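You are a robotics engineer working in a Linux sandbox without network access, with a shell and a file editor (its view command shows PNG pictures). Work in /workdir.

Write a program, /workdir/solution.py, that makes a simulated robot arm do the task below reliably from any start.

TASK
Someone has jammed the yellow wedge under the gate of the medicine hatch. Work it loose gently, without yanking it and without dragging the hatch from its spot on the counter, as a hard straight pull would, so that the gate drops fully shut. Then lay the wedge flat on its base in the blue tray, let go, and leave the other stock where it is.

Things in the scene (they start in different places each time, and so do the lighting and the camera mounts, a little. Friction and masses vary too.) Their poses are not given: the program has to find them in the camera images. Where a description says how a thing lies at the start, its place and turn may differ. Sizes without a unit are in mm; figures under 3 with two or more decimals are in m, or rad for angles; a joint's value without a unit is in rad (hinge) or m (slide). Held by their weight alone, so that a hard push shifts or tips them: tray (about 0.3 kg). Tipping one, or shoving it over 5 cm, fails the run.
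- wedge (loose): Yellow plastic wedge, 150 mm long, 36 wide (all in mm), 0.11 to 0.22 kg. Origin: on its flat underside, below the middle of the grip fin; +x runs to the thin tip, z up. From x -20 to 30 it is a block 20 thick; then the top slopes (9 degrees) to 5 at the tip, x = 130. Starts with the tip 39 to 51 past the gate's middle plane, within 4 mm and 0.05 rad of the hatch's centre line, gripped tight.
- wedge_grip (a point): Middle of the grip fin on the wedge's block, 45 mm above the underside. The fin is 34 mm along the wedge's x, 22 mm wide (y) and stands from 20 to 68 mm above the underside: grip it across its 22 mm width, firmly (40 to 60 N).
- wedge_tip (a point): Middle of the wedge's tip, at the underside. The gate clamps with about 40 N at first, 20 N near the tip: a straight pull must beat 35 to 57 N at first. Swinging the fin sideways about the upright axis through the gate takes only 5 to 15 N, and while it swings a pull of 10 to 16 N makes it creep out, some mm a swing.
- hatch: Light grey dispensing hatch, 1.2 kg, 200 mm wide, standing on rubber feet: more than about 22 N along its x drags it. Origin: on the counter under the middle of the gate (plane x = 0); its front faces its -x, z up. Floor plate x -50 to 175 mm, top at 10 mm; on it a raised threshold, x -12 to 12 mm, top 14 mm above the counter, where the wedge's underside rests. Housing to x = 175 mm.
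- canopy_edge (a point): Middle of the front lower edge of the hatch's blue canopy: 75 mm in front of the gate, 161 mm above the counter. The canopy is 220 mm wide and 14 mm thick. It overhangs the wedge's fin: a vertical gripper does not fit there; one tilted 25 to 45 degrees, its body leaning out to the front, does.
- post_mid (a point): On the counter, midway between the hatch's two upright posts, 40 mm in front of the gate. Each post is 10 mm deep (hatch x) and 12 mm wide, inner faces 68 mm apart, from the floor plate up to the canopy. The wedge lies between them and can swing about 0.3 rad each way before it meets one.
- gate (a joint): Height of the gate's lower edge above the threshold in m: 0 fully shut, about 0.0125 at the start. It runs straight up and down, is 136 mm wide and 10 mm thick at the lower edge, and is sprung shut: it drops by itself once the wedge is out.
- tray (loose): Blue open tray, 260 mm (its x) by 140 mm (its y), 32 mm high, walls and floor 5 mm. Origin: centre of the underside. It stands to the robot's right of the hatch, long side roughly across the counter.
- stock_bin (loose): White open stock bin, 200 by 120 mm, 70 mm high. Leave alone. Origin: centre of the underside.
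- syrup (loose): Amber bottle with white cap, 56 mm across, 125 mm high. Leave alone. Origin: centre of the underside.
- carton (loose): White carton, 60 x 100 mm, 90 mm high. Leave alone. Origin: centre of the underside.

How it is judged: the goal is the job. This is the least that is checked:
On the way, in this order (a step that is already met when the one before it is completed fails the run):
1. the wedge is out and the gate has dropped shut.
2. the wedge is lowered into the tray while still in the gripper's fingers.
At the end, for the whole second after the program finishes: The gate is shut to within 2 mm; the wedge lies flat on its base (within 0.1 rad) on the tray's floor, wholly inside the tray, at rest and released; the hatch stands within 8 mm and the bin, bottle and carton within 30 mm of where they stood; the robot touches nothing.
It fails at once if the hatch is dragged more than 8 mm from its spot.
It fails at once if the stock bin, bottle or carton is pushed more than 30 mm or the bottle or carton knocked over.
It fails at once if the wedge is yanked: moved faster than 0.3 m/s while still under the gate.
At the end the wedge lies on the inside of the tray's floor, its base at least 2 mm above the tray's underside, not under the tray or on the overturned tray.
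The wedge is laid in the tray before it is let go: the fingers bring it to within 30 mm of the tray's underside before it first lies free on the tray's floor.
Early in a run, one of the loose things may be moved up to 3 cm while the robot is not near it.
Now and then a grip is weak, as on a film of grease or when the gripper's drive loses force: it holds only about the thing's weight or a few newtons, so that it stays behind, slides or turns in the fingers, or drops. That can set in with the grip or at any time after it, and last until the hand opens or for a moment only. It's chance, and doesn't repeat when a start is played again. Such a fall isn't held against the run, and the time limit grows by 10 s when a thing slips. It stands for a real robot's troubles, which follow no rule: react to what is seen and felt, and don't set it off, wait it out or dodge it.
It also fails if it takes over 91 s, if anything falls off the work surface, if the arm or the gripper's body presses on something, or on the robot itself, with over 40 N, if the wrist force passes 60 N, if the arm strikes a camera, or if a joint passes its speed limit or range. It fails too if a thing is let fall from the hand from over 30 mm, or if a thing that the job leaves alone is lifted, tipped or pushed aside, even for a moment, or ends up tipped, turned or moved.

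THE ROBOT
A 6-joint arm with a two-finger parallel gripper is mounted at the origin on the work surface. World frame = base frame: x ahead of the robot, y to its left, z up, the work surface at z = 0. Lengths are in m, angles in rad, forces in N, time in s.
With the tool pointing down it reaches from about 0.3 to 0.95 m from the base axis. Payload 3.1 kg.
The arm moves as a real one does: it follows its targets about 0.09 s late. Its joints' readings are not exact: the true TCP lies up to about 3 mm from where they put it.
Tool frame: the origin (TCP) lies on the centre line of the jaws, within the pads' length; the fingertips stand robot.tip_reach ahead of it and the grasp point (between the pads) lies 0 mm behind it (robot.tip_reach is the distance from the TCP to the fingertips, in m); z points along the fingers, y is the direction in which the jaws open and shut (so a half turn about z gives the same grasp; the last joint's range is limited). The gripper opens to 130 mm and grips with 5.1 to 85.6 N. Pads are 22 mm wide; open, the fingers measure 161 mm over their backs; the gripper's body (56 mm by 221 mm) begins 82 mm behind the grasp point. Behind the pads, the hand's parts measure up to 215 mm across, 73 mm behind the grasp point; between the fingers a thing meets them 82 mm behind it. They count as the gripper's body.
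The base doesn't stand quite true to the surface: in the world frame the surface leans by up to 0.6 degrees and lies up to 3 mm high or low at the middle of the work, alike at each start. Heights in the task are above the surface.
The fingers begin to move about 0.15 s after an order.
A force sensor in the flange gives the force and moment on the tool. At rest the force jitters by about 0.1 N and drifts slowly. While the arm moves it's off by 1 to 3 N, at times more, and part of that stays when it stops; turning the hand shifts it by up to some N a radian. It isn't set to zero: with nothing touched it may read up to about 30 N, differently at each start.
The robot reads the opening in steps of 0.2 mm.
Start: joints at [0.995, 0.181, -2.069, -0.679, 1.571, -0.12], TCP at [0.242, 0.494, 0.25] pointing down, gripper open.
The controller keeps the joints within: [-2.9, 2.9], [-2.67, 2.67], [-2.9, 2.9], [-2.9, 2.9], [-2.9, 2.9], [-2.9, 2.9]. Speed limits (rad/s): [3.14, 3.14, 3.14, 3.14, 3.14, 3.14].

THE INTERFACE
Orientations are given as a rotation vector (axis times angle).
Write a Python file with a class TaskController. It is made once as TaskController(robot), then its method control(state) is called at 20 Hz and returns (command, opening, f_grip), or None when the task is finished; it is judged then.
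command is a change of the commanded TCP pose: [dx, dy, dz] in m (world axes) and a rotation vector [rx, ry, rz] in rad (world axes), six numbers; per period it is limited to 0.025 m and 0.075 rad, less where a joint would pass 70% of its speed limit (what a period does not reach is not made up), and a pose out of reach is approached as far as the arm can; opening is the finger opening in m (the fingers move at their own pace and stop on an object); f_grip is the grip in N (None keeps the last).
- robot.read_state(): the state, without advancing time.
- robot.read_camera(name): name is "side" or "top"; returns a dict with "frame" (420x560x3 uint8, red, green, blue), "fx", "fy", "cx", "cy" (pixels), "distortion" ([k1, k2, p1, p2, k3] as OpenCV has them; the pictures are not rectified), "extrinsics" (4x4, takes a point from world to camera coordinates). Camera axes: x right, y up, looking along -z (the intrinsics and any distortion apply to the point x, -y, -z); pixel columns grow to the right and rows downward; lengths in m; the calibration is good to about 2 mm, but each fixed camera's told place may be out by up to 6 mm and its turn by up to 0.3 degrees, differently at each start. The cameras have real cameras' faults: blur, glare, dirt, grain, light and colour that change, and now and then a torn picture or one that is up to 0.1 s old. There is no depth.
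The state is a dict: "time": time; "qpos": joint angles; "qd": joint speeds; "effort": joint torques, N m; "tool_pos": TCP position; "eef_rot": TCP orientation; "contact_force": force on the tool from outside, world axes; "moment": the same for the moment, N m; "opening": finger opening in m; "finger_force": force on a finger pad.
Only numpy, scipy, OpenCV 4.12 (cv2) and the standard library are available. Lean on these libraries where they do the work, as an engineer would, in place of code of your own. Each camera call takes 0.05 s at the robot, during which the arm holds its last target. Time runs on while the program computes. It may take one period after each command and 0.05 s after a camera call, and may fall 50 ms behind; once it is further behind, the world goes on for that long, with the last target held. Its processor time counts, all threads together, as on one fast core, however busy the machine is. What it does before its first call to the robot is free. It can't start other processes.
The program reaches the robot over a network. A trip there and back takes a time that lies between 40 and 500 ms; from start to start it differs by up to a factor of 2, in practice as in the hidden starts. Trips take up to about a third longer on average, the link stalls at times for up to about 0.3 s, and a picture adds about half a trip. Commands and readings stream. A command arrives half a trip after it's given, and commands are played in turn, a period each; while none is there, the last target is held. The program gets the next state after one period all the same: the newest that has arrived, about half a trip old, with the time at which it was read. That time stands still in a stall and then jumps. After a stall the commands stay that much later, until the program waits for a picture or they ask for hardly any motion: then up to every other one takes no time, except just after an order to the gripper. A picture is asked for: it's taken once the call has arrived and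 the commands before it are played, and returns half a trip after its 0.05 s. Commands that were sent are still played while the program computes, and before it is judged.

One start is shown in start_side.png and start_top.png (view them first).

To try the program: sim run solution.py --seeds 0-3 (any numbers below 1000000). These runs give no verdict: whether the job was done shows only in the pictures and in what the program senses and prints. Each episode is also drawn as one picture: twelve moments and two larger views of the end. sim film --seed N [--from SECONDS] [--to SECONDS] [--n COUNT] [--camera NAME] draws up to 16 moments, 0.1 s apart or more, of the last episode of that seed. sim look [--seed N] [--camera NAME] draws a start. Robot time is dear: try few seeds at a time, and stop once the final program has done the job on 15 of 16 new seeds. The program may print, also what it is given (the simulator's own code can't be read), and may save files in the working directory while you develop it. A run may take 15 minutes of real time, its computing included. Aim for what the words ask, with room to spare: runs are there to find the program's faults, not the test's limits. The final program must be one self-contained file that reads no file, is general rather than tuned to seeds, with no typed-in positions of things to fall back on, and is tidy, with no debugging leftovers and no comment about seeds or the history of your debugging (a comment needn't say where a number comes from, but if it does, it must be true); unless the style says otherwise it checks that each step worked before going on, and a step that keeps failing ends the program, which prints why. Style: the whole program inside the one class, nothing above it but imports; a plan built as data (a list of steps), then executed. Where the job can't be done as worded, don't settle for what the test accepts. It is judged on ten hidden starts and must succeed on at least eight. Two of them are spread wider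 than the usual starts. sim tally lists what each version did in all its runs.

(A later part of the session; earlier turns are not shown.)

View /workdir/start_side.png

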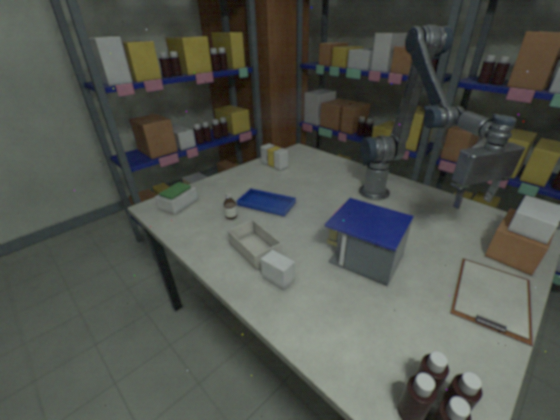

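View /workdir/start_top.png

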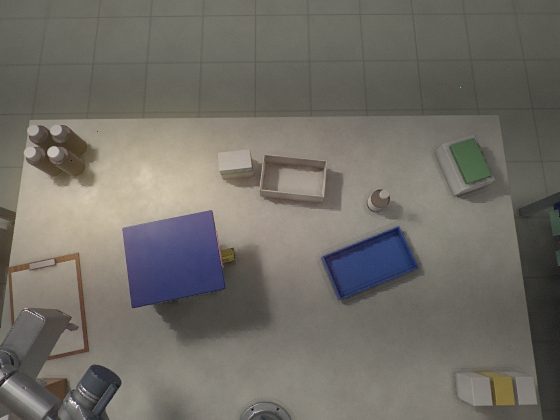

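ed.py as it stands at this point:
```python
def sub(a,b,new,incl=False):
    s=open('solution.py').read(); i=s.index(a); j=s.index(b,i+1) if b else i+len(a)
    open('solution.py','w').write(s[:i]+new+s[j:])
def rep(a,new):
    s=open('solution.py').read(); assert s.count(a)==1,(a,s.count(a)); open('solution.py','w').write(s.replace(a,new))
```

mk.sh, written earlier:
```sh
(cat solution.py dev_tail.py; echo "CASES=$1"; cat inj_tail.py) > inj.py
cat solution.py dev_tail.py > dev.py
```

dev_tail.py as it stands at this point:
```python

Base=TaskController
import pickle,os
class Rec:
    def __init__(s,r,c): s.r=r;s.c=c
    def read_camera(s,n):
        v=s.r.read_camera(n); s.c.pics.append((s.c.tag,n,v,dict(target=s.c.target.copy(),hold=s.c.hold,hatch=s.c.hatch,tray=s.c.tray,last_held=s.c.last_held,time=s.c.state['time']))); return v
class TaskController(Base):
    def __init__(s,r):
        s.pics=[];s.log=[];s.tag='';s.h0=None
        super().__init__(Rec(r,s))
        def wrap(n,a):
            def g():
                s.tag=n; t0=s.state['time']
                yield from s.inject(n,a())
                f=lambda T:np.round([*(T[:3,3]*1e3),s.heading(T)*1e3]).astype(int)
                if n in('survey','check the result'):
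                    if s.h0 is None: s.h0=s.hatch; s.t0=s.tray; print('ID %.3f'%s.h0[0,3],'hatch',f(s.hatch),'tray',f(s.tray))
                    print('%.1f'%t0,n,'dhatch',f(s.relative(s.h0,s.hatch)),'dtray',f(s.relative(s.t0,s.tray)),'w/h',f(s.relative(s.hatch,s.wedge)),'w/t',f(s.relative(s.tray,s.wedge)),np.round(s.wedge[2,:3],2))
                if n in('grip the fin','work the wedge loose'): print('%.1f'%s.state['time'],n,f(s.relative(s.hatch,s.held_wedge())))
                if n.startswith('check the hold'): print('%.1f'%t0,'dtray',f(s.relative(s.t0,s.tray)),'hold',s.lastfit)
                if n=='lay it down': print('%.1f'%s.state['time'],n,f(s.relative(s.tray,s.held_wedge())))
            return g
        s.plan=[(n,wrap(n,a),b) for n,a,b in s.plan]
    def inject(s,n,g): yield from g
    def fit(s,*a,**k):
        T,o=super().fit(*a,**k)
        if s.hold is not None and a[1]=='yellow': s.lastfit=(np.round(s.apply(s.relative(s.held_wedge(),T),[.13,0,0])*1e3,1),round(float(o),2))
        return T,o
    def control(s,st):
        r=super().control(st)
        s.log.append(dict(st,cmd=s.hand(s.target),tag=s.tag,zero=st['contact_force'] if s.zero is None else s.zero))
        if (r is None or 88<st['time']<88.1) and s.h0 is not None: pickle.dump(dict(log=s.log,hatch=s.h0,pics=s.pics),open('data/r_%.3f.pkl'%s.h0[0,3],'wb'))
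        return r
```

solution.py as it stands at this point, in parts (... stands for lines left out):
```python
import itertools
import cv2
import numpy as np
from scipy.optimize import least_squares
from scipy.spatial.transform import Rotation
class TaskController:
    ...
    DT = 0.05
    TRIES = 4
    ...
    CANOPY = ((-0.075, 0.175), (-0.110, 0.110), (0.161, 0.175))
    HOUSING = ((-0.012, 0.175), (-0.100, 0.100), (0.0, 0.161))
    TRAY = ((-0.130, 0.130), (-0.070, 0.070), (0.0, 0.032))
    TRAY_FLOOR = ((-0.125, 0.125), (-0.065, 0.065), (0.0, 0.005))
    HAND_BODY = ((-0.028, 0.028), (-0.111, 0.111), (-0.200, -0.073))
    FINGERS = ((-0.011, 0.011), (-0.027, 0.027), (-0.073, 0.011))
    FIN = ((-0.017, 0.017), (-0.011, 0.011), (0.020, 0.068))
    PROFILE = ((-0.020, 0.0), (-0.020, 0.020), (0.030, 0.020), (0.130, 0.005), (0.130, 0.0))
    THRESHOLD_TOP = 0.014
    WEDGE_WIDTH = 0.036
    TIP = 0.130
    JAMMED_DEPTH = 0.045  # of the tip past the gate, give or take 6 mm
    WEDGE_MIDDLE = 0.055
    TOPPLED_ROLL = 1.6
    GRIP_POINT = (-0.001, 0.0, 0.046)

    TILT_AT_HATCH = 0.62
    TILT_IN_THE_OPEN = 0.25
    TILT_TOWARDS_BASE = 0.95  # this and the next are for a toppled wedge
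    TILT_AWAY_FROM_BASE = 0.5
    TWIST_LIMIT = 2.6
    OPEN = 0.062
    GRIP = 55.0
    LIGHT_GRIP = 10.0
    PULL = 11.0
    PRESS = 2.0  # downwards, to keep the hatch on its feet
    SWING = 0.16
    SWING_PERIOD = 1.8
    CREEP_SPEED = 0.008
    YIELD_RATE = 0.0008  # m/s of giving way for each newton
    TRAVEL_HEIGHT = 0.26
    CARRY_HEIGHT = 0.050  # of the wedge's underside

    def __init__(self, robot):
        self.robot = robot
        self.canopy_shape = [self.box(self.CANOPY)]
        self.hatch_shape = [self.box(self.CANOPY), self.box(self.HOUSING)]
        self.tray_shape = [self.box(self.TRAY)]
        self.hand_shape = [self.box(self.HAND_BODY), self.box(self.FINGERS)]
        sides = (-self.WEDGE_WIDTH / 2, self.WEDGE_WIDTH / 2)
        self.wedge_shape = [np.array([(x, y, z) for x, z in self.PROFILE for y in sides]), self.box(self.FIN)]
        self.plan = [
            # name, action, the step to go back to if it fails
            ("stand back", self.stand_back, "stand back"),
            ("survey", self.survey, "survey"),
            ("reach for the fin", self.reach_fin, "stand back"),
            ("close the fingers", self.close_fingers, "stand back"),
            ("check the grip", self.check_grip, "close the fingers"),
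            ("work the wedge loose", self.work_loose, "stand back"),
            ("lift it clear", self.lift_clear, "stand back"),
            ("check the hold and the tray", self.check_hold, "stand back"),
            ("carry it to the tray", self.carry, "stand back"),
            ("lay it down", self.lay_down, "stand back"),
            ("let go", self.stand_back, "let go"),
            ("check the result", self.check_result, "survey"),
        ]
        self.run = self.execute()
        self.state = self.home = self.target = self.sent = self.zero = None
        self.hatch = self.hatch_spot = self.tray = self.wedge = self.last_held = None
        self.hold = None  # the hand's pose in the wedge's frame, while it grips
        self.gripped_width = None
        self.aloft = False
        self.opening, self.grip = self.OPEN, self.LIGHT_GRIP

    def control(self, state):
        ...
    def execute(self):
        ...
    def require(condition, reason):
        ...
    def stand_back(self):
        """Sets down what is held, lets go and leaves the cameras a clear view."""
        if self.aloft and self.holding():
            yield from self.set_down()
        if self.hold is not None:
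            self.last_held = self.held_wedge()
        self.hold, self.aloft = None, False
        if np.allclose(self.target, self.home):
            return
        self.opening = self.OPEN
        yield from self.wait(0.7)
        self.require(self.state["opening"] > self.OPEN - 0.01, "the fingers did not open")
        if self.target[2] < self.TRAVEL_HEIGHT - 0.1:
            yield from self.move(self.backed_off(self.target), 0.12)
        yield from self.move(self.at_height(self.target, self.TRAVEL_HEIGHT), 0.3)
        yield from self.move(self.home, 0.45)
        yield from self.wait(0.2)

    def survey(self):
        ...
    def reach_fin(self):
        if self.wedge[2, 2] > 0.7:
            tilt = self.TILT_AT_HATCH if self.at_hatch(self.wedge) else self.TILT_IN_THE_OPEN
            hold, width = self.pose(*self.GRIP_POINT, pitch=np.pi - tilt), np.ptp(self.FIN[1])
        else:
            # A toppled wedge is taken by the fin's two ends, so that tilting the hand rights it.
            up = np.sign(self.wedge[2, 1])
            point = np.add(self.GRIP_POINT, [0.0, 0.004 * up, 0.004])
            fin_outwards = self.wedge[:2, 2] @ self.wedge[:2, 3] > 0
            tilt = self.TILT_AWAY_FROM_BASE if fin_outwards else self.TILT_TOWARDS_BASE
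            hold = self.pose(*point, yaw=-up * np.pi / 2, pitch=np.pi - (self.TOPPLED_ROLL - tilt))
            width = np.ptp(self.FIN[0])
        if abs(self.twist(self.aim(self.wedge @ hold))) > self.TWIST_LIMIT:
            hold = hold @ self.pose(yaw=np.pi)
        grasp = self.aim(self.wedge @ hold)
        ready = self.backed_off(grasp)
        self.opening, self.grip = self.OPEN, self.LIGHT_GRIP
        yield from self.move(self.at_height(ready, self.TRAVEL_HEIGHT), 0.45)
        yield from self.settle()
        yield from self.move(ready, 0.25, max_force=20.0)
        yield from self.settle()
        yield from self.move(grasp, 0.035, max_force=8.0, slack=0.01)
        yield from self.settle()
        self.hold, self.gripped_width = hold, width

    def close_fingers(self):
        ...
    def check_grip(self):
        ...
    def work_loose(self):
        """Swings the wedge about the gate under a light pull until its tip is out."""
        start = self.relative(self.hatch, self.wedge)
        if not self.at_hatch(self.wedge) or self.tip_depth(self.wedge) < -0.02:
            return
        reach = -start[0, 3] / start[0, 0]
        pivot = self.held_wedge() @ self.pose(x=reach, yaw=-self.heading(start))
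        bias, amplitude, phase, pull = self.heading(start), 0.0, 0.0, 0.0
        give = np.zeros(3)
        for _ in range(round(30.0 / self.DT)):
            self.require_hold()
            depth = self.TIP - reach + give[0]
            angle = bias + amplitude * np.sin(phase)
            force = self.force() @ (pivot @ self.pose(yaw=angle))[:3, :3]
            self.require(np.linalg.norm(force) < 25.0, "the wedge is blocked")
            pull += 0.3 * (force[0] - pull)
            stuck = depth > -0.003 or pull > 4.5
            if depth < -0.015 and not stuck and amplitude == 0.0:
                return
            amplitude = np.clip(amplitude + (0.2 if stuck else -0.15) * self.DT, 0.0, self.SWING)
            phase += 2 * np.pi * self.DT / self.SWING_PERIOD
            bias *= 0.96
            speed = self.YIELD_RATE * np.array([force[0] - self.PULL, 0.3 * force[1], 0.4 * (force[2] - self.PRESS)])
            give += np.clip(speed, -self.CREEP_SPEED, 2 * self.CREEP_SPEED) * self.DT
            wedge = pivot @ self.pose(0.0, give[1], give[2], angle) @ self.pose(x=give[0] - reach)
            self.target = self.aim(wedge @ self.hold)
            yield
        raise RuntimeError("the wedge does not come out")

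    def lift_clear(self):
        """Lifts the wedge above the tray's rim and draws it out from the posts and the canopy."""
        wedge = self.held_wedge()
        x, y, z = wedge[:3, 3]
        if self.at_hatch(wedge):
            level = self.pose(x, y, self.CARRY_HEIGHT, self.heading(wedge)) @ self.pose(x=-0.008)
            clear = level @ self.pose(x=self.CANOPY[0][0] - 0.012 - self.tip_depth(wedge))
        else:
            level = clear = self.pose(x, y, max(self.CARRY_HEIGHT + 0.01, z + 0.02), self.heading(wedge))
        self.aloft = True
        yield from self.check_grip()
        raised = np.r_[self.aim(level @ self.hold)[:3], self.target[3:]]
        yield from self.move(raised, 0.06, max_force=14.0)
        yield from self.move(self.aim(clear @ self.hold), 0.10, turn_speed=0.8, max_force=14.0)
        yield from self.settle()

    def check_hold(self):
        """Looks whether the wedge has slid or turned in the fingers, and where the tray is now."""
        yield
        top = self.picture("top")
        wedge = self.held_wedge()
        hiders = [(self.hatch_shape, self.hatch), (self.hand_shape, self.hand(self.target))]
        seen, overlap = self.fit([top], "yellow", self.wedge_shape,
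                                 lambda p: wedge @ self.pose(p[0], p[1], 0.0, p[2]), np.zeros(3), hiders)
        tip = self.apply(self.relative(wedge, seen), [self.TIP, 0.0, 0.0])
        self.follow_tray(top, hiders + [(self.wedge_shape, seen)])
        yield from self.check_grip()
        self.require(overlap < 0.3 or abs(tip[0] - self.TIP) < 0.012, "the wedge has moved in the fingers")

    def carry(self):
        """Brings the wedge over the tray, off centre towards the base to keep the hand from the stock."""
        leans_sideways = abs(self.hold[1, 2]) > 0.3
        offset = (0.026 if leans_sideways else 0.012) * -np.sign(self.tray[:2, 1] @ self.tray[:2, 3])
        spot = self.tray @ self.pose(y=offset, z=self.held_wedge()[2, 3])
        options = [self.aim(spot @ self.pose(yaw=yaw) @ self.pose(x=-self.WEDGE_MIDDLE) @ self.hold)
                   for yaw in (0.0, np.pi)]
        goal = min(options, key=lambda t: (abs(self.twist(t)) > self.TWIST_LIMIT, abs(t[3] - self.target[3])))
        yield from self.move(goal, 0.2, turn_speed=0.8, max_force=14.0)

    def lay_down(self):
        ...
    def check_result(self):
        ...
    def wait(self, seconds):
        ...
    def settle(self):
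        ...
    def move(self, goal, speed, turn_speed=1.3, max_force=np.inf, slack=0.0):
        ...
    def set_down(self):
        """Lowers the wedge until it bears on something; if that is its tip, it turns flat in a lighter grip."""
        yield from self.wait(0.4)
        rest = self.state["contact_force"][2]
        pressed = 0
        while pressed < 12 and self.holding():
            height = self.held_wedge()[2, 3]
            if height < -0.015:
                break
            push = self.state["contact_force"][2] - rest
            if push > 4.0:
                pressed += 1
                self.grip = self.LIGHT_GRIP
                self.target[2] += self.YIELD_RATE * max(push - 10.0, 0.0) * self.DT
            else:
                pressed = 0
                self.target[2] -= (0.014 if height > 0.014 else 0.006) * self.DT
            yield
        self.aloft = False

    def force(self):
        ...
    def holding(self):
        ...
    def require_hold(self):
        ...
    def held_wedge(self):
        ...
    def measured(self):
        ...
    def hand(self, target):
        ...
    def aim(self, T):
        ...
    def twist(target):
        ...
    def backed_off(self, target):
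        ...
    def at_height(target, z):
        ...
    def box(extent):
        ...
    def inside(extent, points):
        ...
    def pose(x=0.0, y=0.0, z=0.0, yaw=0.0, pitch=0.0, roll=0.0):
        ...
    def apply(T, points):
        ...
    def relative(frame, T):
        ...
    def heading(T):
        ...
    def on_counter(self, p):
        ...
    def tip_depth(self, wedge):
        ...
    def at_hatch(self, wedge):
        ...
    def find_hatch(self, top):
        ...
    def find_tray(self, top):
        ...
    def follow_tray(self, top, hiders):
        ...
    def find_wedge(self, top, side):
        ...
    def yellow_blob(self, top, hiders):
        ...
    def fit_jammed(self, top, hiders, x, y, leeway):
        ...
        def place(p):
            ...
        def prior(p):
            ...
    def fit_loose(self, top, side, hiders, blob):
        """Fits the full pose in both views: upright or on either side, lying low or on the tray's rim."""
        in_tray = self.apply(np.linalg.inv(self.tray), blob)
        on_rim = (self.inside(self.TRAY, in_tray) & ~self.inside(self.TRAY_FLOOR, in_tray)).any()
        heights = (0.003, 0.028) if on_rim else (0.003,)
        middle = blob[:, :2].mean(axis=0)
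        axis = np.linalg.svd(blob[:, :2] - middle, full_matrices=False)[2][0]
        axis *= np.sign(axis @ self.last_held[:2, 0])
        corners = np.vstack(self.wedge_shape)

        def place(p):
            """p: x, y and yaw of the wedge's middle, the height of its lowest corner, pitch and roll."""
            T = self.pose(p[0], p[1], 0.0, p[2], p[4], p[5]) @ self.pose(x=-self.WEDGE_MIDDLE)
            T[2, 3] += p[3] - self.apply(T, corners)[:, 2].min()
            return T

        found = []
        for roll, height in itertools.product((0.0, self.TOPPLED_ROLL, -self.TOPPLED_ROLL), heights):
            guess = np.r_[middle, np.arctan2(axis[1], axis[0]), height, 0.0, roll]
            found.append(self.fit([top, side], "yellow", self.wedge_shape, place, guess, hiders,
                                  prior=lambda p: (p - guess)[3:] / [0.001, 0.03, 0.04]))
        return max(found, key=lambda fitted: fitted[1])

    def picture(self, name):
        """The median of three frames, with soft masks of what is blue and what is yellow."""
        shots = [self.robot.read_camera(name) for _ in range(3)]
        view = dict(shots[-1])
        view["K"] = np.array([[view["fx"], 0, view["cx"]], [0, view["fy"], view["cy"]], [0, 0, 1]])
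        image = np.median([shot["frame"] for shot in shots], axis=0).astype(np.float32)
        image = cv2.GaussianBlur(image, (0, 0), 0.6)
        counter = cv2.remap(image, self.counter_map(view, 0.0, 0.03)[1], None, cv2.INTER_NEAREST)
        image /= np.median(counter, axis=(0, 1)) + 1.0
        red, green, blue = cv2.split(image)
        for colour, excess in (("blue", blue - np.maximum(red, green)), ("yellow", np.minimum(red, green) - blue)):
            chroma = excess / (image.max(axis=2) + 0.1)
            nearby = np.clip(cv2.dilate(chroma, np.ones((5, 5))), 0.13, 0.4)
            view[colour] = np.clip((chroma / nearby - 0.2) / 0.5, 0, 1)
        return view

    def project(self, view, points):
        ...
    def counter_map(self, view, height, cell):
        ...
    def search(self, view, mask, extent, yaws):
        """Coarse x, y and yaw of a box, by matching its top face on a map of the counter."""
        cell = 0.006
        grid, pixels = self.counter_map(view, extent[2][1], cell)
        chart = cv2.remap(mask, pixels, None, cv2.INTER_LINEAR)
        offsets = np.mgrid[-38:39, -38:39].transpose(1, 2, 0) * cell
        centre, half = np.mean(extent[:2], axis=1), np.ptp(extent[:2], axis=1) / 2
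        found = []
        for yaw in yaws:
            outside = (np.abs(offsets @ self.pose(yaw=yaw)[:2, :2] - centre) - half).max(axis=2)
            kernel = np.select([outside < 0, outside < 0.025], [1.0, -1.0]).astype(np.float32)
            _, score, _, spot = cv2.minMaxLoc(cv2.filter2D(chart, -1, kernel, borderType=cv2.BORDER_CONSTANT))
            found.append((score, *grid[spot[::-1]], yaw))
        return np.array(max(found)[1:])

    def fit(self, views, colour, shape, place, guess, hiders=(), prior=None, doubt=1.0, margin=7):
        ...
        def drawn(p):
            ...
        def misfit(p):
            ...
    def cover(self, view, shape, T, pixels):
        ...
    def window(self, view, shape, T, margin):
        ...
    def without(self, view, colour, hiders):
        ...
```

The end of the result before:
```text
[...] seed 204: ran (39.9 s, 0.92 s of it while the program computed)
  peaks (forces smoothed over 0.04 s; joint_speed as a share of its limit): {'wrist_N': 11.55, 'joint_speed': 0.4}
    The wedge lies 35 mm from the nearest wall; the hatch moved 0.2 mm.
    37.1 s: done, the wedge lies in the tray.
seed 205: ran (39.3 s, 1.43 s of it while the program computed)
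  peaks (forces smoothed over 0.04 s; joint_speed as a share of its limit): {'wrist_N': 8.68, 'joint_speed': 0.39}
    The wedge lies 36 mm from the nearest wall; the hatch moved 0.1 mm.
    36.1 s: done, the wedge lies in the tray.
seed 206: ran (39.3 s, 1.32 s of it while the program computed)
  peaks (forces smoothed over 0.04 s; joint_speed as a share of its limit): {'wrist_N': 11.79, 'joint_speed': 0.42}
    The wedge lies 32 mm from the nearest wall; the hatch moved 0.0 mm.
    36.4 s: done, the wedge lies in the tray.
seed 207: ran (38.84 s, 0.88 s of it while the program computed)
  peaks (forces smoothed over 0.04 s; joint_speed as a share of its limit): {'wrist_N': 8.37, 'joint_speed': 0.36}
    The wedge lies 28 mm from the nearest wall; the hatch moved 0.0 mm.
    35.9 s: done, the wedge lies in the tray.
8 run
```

```bash
cd /workdir; sim run solution.py --seeds 208-215 | grep -v 'drawn\|printed'; sim tally | tail -3; python3 - <<'E'
import glob,cv2,numpy as np
I=[]
for s in range(200,216):
    im=cv2.imread(sorted(glob.glob('pics/film_*_%d.png'%s))[-1]); I.append(im[675+60:675+380,80:560])
cv2.imwrite('o.png',np.vstack([np.hstack(I[i:i+4]) for i in range(0,16,4)]))
E
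```

View /workdir/o.png

```text
seed 208: ran (43.73 s, 0.93 s of it while the program computed)
  peaks (forces smoothed over 0.04 s; joint_speed as a share of its limit): {'wrist_N': 8.49, 'joint_speed': 0.34}
    12.5 s: 'check the grip' failed: the fingers press with only 36 N
    The wedge lies 34 mm from the nearest wall; the hatch moved 0.0 mm.
    40.8 s: done, the wedge lies in the tray.
seed 209: ran (45.69 s, 1.02 s of it while the program computed)
  peaks (forces smoothed over 0.04 s; joint_speed as a share of its limit): {'wrist_N': 9.24, 'joint_speed': 0.38}
    13.0 s: 'check the grip' failed: the fingers press with only 26 N
    The wedge lies 33 mm from the nearest wall; the hatch moved 0.0 mm.
    42.6 s: done, the wedge lies in the tray.
seed 210: ran (42.42 s, 0.93 s of it while the program computed)
  peaks (forces smoothed over 0.04 s; joint_speed as a share of its limit): {'wrist_N': 13.28, 'joint_speed': 0.4}
    The wedge lies 27 mm from the nearest wall; the hatch moved 0.0 mm.
    39.3 s: done, the wedge lies in the tray.
seed 211: ran (38.55 s, 0.96 s of it while the program computed)
  peaks (forces smoothed over 0.04 s; joint_speed as a share of its limit): {'wrist_N': 7.79, 'joint_speed': 0.33}
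    The wedge lies 7 mm from the nearest wall; the hatch moved 0.0 mm.
    35.8 s: done, the wedge lies in the tray.
seed 212: ran (39.11 s, 0.93 s of it while the program computed)
  peaks (forces smoothed over 0.04 s; joint_speed as a share of its limit): {'wrist_N': 11.39, 'joint_speed': 0.41}
    The wedge lies 23 mm from the nearest wall; the hatch moved 0.0 mm.
    35.8 s: done, the wedge lies in the tray.
seed 213: ran (40.23 s, 0.9 s of it while the program computed)
  peaks (forces smoothed over 0.04 s; joint_speed as a share of its limit): {'wrist_N': 10.38, 'joint_speed': 0.36}
    The wedge lies 27 mm from the nearest wall; the hatch moved 0.1 mm.
    37.5 s: done, the wedge lies in the tray.
seed 214: ran (38.89 s, 0.89 s of it while the program computed)
  peaks (forces smoothed over 0.04 s; joint_speed as a share of its limit): {'wrist_N': 18.32, 'joint_speed': 0.4}
    The wedge lies 29 mm from the nearest wall; the hatch moved 0.0 mm.
    36.1 s: done, the wedge lies in the tray.
seed 215: ran (40.81 s, 0.98 s of it while the program computed)
  peaks (forces smoothed over 0.04 s; joint_speed as a share of its limit): {'wrist_N': 12.16, 'joint_speed': 0.48}
    The wedge lies 30 mm from the nearest wall; the hatch moved 0.1 mm.
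    37.5 s: done, the wedge lies in the tray.
8 run
version 8, inj.py: 3 runs, on seeds 8,10,13; peak wrist force 10 N, highest fall 7 mm, largest shift of a thing to be left alone 0 mm
version 9, inj.py: 2 runs, on seeds 1,8; peak wrist force 17 N, highest fall 12 mm, largest shift of a thing to be left alone 0 mm
version 10, solution.py as it stands: 16 runs, on seeds 200-215; peak wrist force 18 N, highest fall 0 mm, largest shift of a thing to be left alone 95 mm
```

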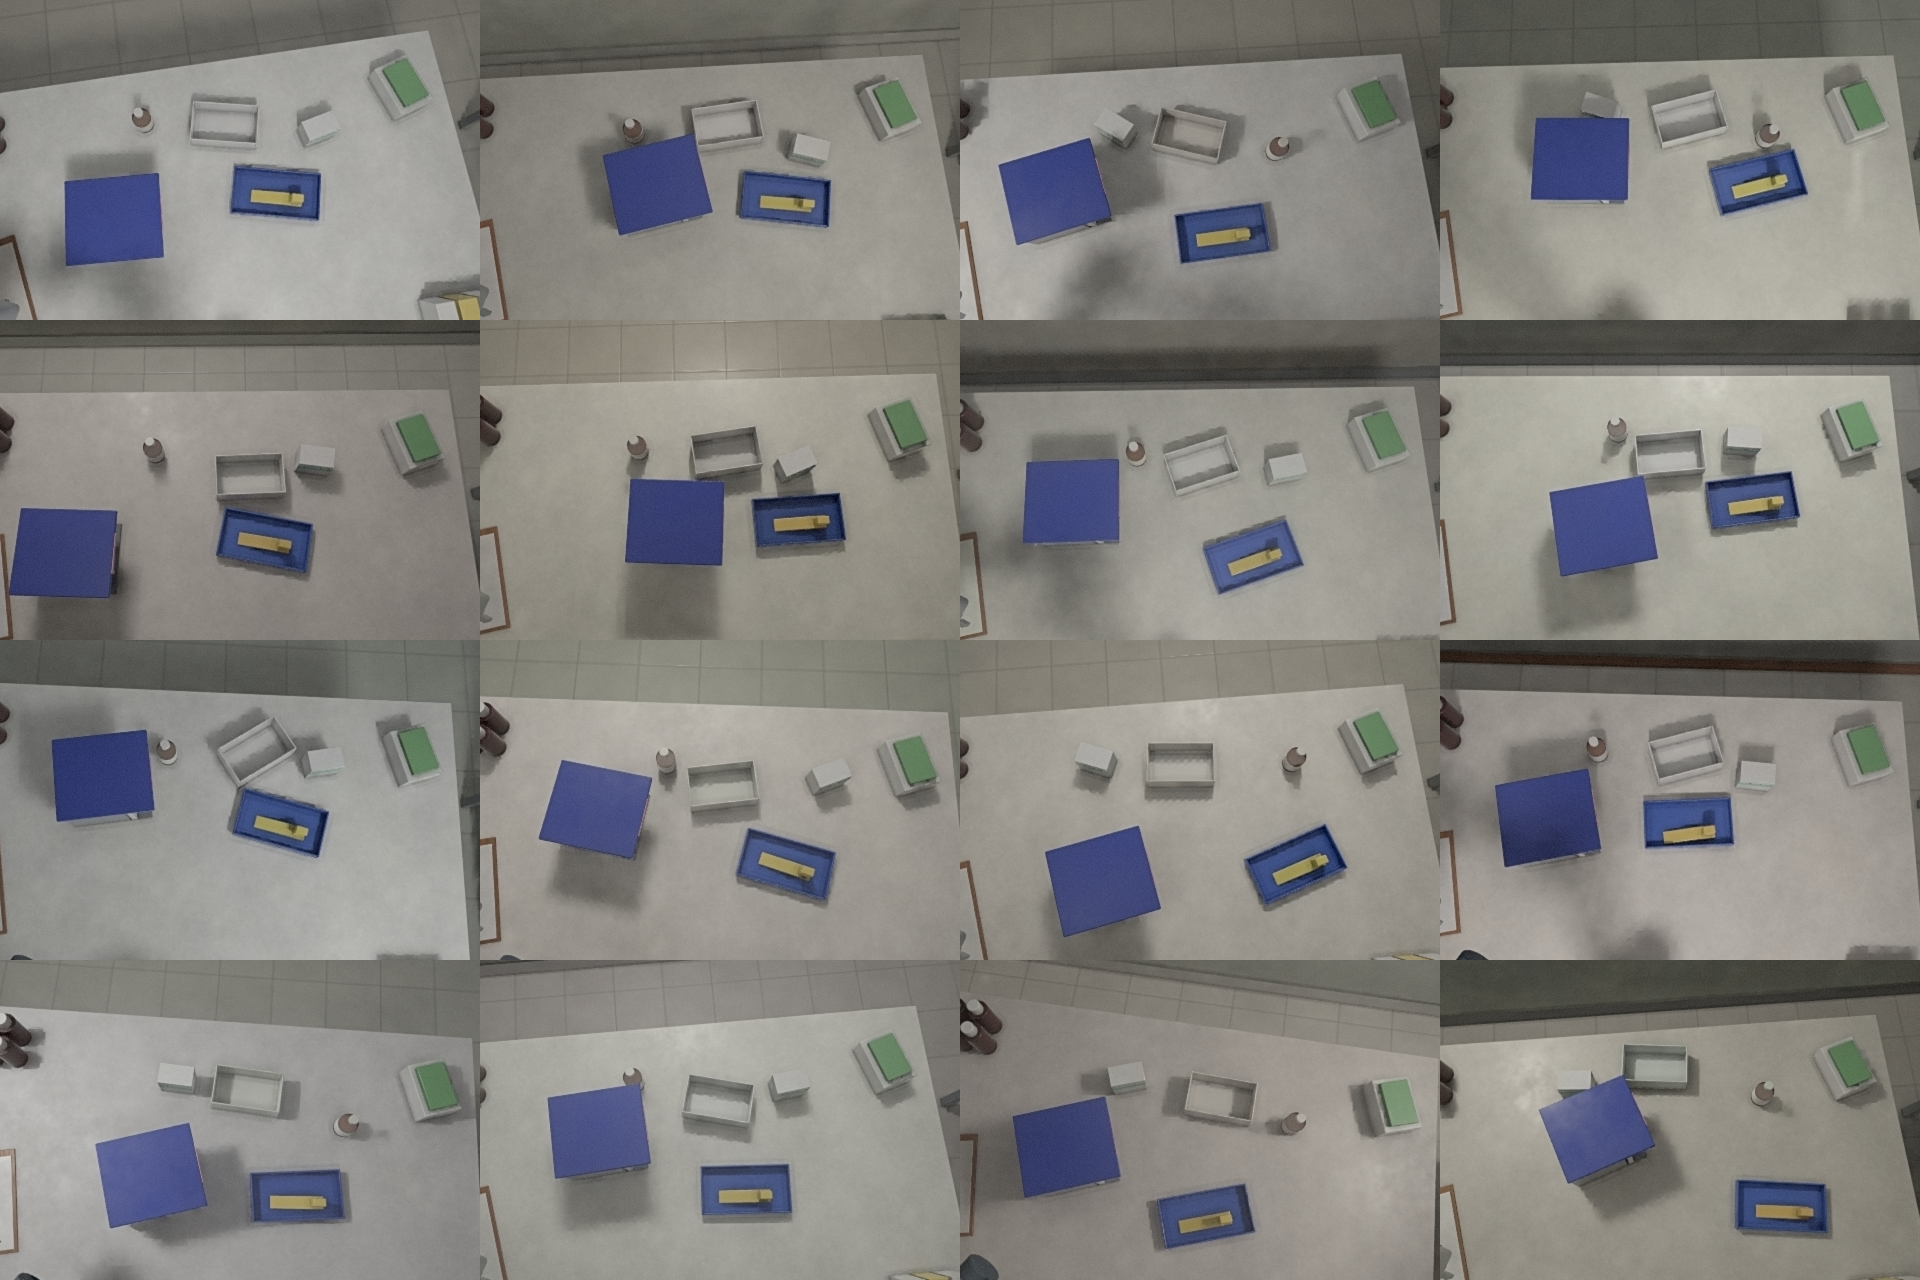

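```bash
cd /workdir; sim film --seed 208 --from 20 --to 32 --n 12 --camera top; sim film --seed 211 --from 0 --to 30 --n 12 --camera top; sim look --seed 208 --camera top;  python3 - <<'E'
import glob,cv2,numpy as np
I=[]
for s in range(200,216):
    im=cv2.imread(sorted(glob.glob('pics/film_*_%d.png'%s))[-1]); I.append(cv2.resize(np.hstack([im[60:190,70:240],im[450+60:450+190,970:1140]]),None,fx=1.5,fy=1.5))
cv2.imwrite('o.png',np.vstack([np.hstack(I[i:i+4]) for i in range(0,16,4)]))
E
```

```text
picture: /workdir/pics/part_2_208.png
picture: /workdir/pics/part_3_211.png
picture: /workdir/pics/look_1.png
```

View /workdir/pics/part_2_208.png

View /workdir/pics/part_3_211.png

View /workdir/pics/look_1.png

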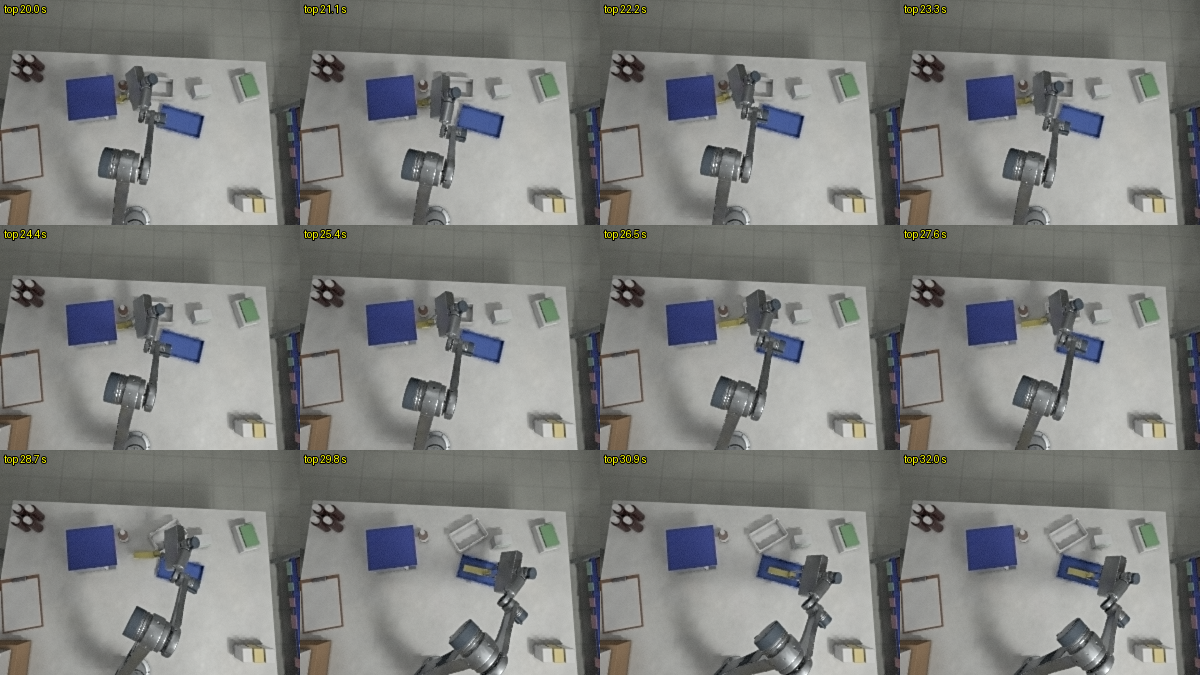

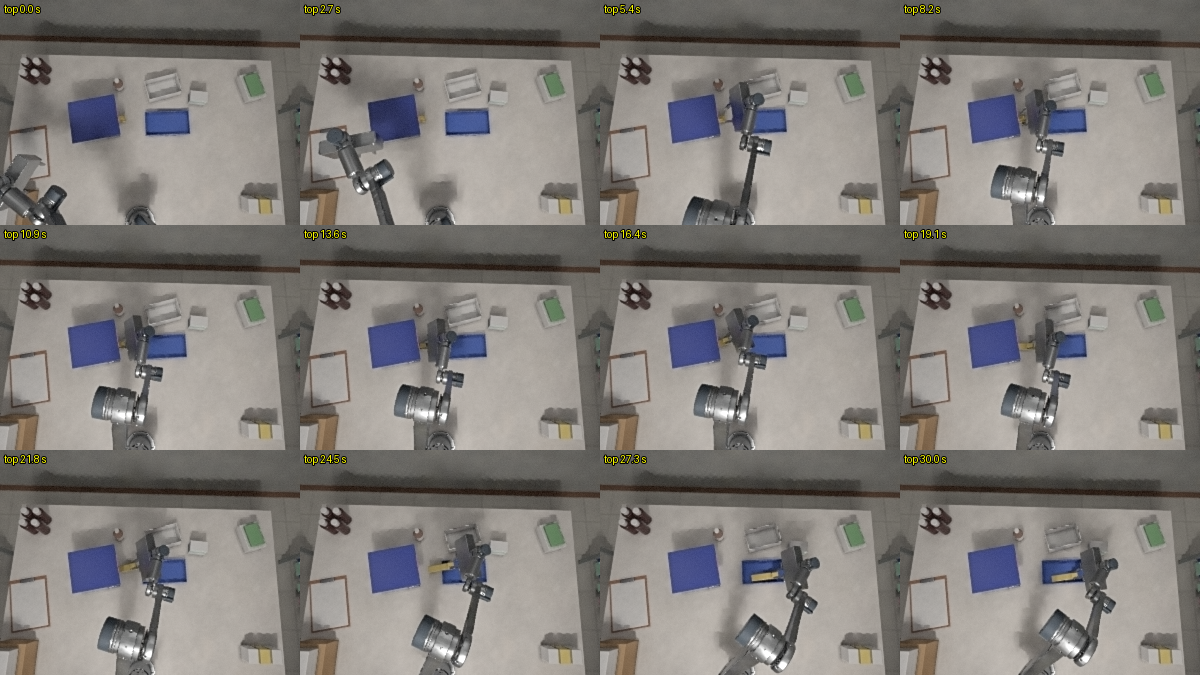

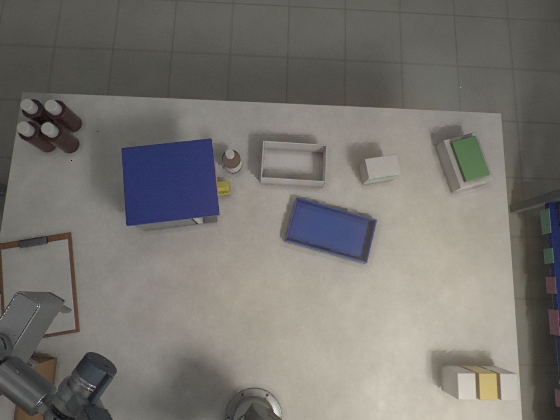

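```bash
cd /workdir; python3 - <<'E'
from ed import *
rep("    GRIP_POINT = (-0.001, 0.0, 0.046)\n","""    GRIP_POINT = (-0.001, 0.0, 0.046)

    # Gripped this high and this upright, the hand's body passes between the canopy and the bottle's cap.
    JAMMED_GRIP_POINT = (-0.004, 0.0, 0.059)""")
rep("TILT_AT_HATCH = 0.62","TILT_AT_HATCH = 0.48\n")
rep("CARRY_HEIGHT = 0.050  # of the wedge's underside","CARRY_HEIGHT = 0.105  # of the wedge's underside: above the bin and the carton")
rep('''            hold, width = self.pose(*self.GRIP_POINT, pitch=np.pi - tilt), np.ptp(self.FIN[1])
''','''            jammed = self.at_hatch(self.wedge) and self.tip_depth(self.wedge) > 0
            hold = self.pose(*(self.JAMMED_GRIP_POINT if jammed else self.GRIP_POINT), pitch=np.pi - tilt)
            width = np.ptp(self.FIN[1])
''')
rep('''            amplitude = np.clip(amplitude + (0.2 if stuck else -0.15) * self.DT, 0.0, self.SWING)
''','''            # Near the hatch a full swing would bring the hand's body against the canopy.
            room = np.interp(depth, [0.038, 0.050], [self.SWING, 0.6 * self.SWING])
            amplitude = np.clip(amplitude + (0.2 if stuck else -0.15) * self.DT, 0.0, room)
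''')
rep('''            wedge = pivot @''','''            give[2] = max(give[2], -0.001)
            wedge = pivot @''')
sub('        """Lifts the wedge above',"        self.aloft = True",'''        """Lifts the wedge, levels it and draws it out from the posts and the canopy."""
        wedge = self.held_wedge()
        level = clear = self.pose(*wedge[:2, 3], self.CARRY_HEIGHT, self.heading(wedge))
        if self.at_hatch(wedge):
            clear = level @ self.pose(x=self.CANOPY[0][0] - 0.02 - self.tip_depth(wedge))
            level = level @ self.pose(x=-0.015)
''')
rep("self.move(raised, 0.06,","self.move(raised, 0.08,")
rep("(0.026 if leans_sideways else 0.012)","(0.026 if leans_sideways else 0.008)")
rep('''            ("check the hold and the tray", self.check_hold, "stand back"),
            ("carry it to the tray", self.carry, "stand back"),
''','''            ("check the hold and the tray", self.check_hold, "stand back"),
            ("carry it to the tray", self.carry, "stand back"),
            ("check the hold and the tray again", self.check_hold, "stand back"),
            ("line it up with the tray", self.carry, "stand back"),
''')
rep('''        yield
        top = self.picture("top")
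        wedge''','''        yield from self.wait(0.2)
        top = self.picture("top")
        wedge''')
rep("(0.014 if height > 0.014 else 0.006) * self.DT","np.interp(height, [0.012, 0.016, 0.045, 0.06], [0.006, 0.014, 0.014, 0.04]) * self.DT")
sub("        found = []\n        for roll","    def picture",'''        found = []
        rolls = (0.0, self.TOPPLED_ROLL, -self.TOPPLED_ROLL)
        for turn, roll, height in itertools.product((0.0, np.pi), rolls, heights):
            guess = np.r_[middle, np.arctan2(axis[1], axis[0]) + turn, height, 0.0, roll]
            T, overlap = self.fit([top, side], "yellow", self.wedge_shape, place, guess, hiders,
                                  prior=lambda p: (p - guess)[3:] / [0.001, 0.03, 0.04])
            found.append((T, overlap - (0.06 if turn else 0.0)))  # a fall seldom turns it end for end
        return max(found, key=lambda fitted: fitted[1])

''')
E
sed -i "s/'grip the fin'/'close the fingers'/" dev_tail.py; sh mk.sh "{}"; sim run dev.py --seeds 208,211,203 | grep -v drawn; sim tally | tail -2
time (for s in $(seq 300 347); do sim look --seed $s --camera top | sed 's/.*: //' | xargs -I{} cp {} data/look_$s.png; done)
python3 - <<'E'
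import cv2,numpy as np
I=[]
for s in range(300,348):
    im=cv2.imread('data/look_%d.png'%s)[100:340,100:440].copy(); cv2.putText(im,str(s),(5,230),0,.7,(0,0,255),2); I.append(im)
cv2.imwrite('o.png',np.vstack([np.hstack(I[i:i+6]) for i in range(0,48,6)]))
E
```

View /workdir/o.png

```text
seed 208: ran (43.06 s, 1.48 s of it while the program computed)
  peaks (forces smoothed over 0.04 s; joint_speed as a share of its limit): {'wrist_N': 12.35, 'joint_speed': 0.33}
  printed:
    ID 0.655 hatch [ 655  201    0 1726] tray [ 548 -219    0 1330]
    0.0 survey dhatch [0 0 0 0] dtray [0 0 0 0] w/h [-83   2  14 -18] w/t [355 -34  14 378] [0. 0. 1.]
    11.8 close the fingers [-83   1  14 -18]
    20.1 work the wedge loose [-145    0   13    0]
    23.4 dtray [-24 -18   0  -2] hold (array([130.3,   3. ,  -0. ]), 0.84)
    26.6 dtray [-23 -18   0  -1] hold (array([129.7,   2.9,  -0. ]), 0.88)
    33.8 lay it down [-55   8   7   0]
    The wedge lies 39 mm from the nearest wall; the hatch moved 0.0 mm.
    39.7 check the result dhatch [0 0 0 0] dtray [-24 -18   0   0] w/h [-474  192    2 -396] w/t [-55   8   2   0] [ 0.   -0.02  1.  ]
    39.7 s: done, the wedge lies in the tray.
seed 211: ran (41.58 s, 1.19 s of it while the program computed)
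  peaks (forces smoothed over 0.04 s; joint_speed as a share of its limit): {'wrist_N': 6.85, 'joint_speed': 0.31}
  printed:
    ID 0.544 hatch [ 544  203    0 1783] tray [ 543 -142    0 1643]
    0.0 survey dhatch [0 0 0 0] dtray [0 0 0 0] w/h [-81   3  14 -26] w/t [264 -35  14 114] [0. 0. 1.]
    11.9 close the fingers [-81   1  14 -26]
    20.7 work the wedge loose [-145   -1   13    0]
    23.9 dtray [ 16   4   0 113] hold (array([131.6,   3.5,   0. ]), 0.94)
    25.9 dtray [19 -9  0  0] hold (array([131.7,   4.1,   0. ]), 0.87)
    33.0 lay it down [-55   8   6   0]
    The wedge lies 28 mm from the nearest wall; the hatch moved 0.0 mm.
    38.5 check the result dhatch [0 0 0 0] dtray [18 -9  0  0] w/h [-370   86   15 -170] w/t [-52  17  15 -30] [-0.07 -0.08  0.99]
    38.6 s: done, the wedge lies in the tray.
seed 203: ran (43.86 s, 1.24 s of it while the program computed)
  peaks (forces smoothed over 0.04 s; joint_speed as a share of its limit): {'wrist_N': 8.54, 'joint_speed': 0.35}
  printed:
    ID 0.624 hatch [ 624  120    0 1542] tray [ 554 -328    0 1783]
    0.0 survey dhatch [0 0 0 0] dtray [0 0 0 0] w/h [-83   0  14   1] w/t [ 343 -143   14 -240] [0. 0. 1.]
    12.3 close the fingers [-83   0  14   1]
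    21.2 work the wedge loose [-145   -1   13    0]
    24.4 dtray [ -2 -20   0  15] hold (array([131.4,   2. ,  -0. ]), 0.97)
    27.4 dtray [ -3 -21   0   0] hold (array([130.3,   1.1,   0. ]), 0.89)
    34.6 lay it down [-55   8   6   0]
    The wedge lies 37 mm from the nearest wall; the hatch moved 0.1 mm.
    40.3 check the result dhatch [0 0 0 0] dtray [ -2 -21   0  -1] w/h [-500   33   18  239] w/t [-52   9  18  -1] [-0.09 -0.07  0.99]
    40.4 s: done, the wedge lies in the tray.
3 run
version 11, dev.py: 3 runs, on seeds 203,208,211; peak wrist force 12 N, highest fall 0 mm, largest shift of a thing to be left alone 0 mm
The program as it stands hasn't run.

real	2m15.618s
user	0m1.842s
sys	0m0.492s
```

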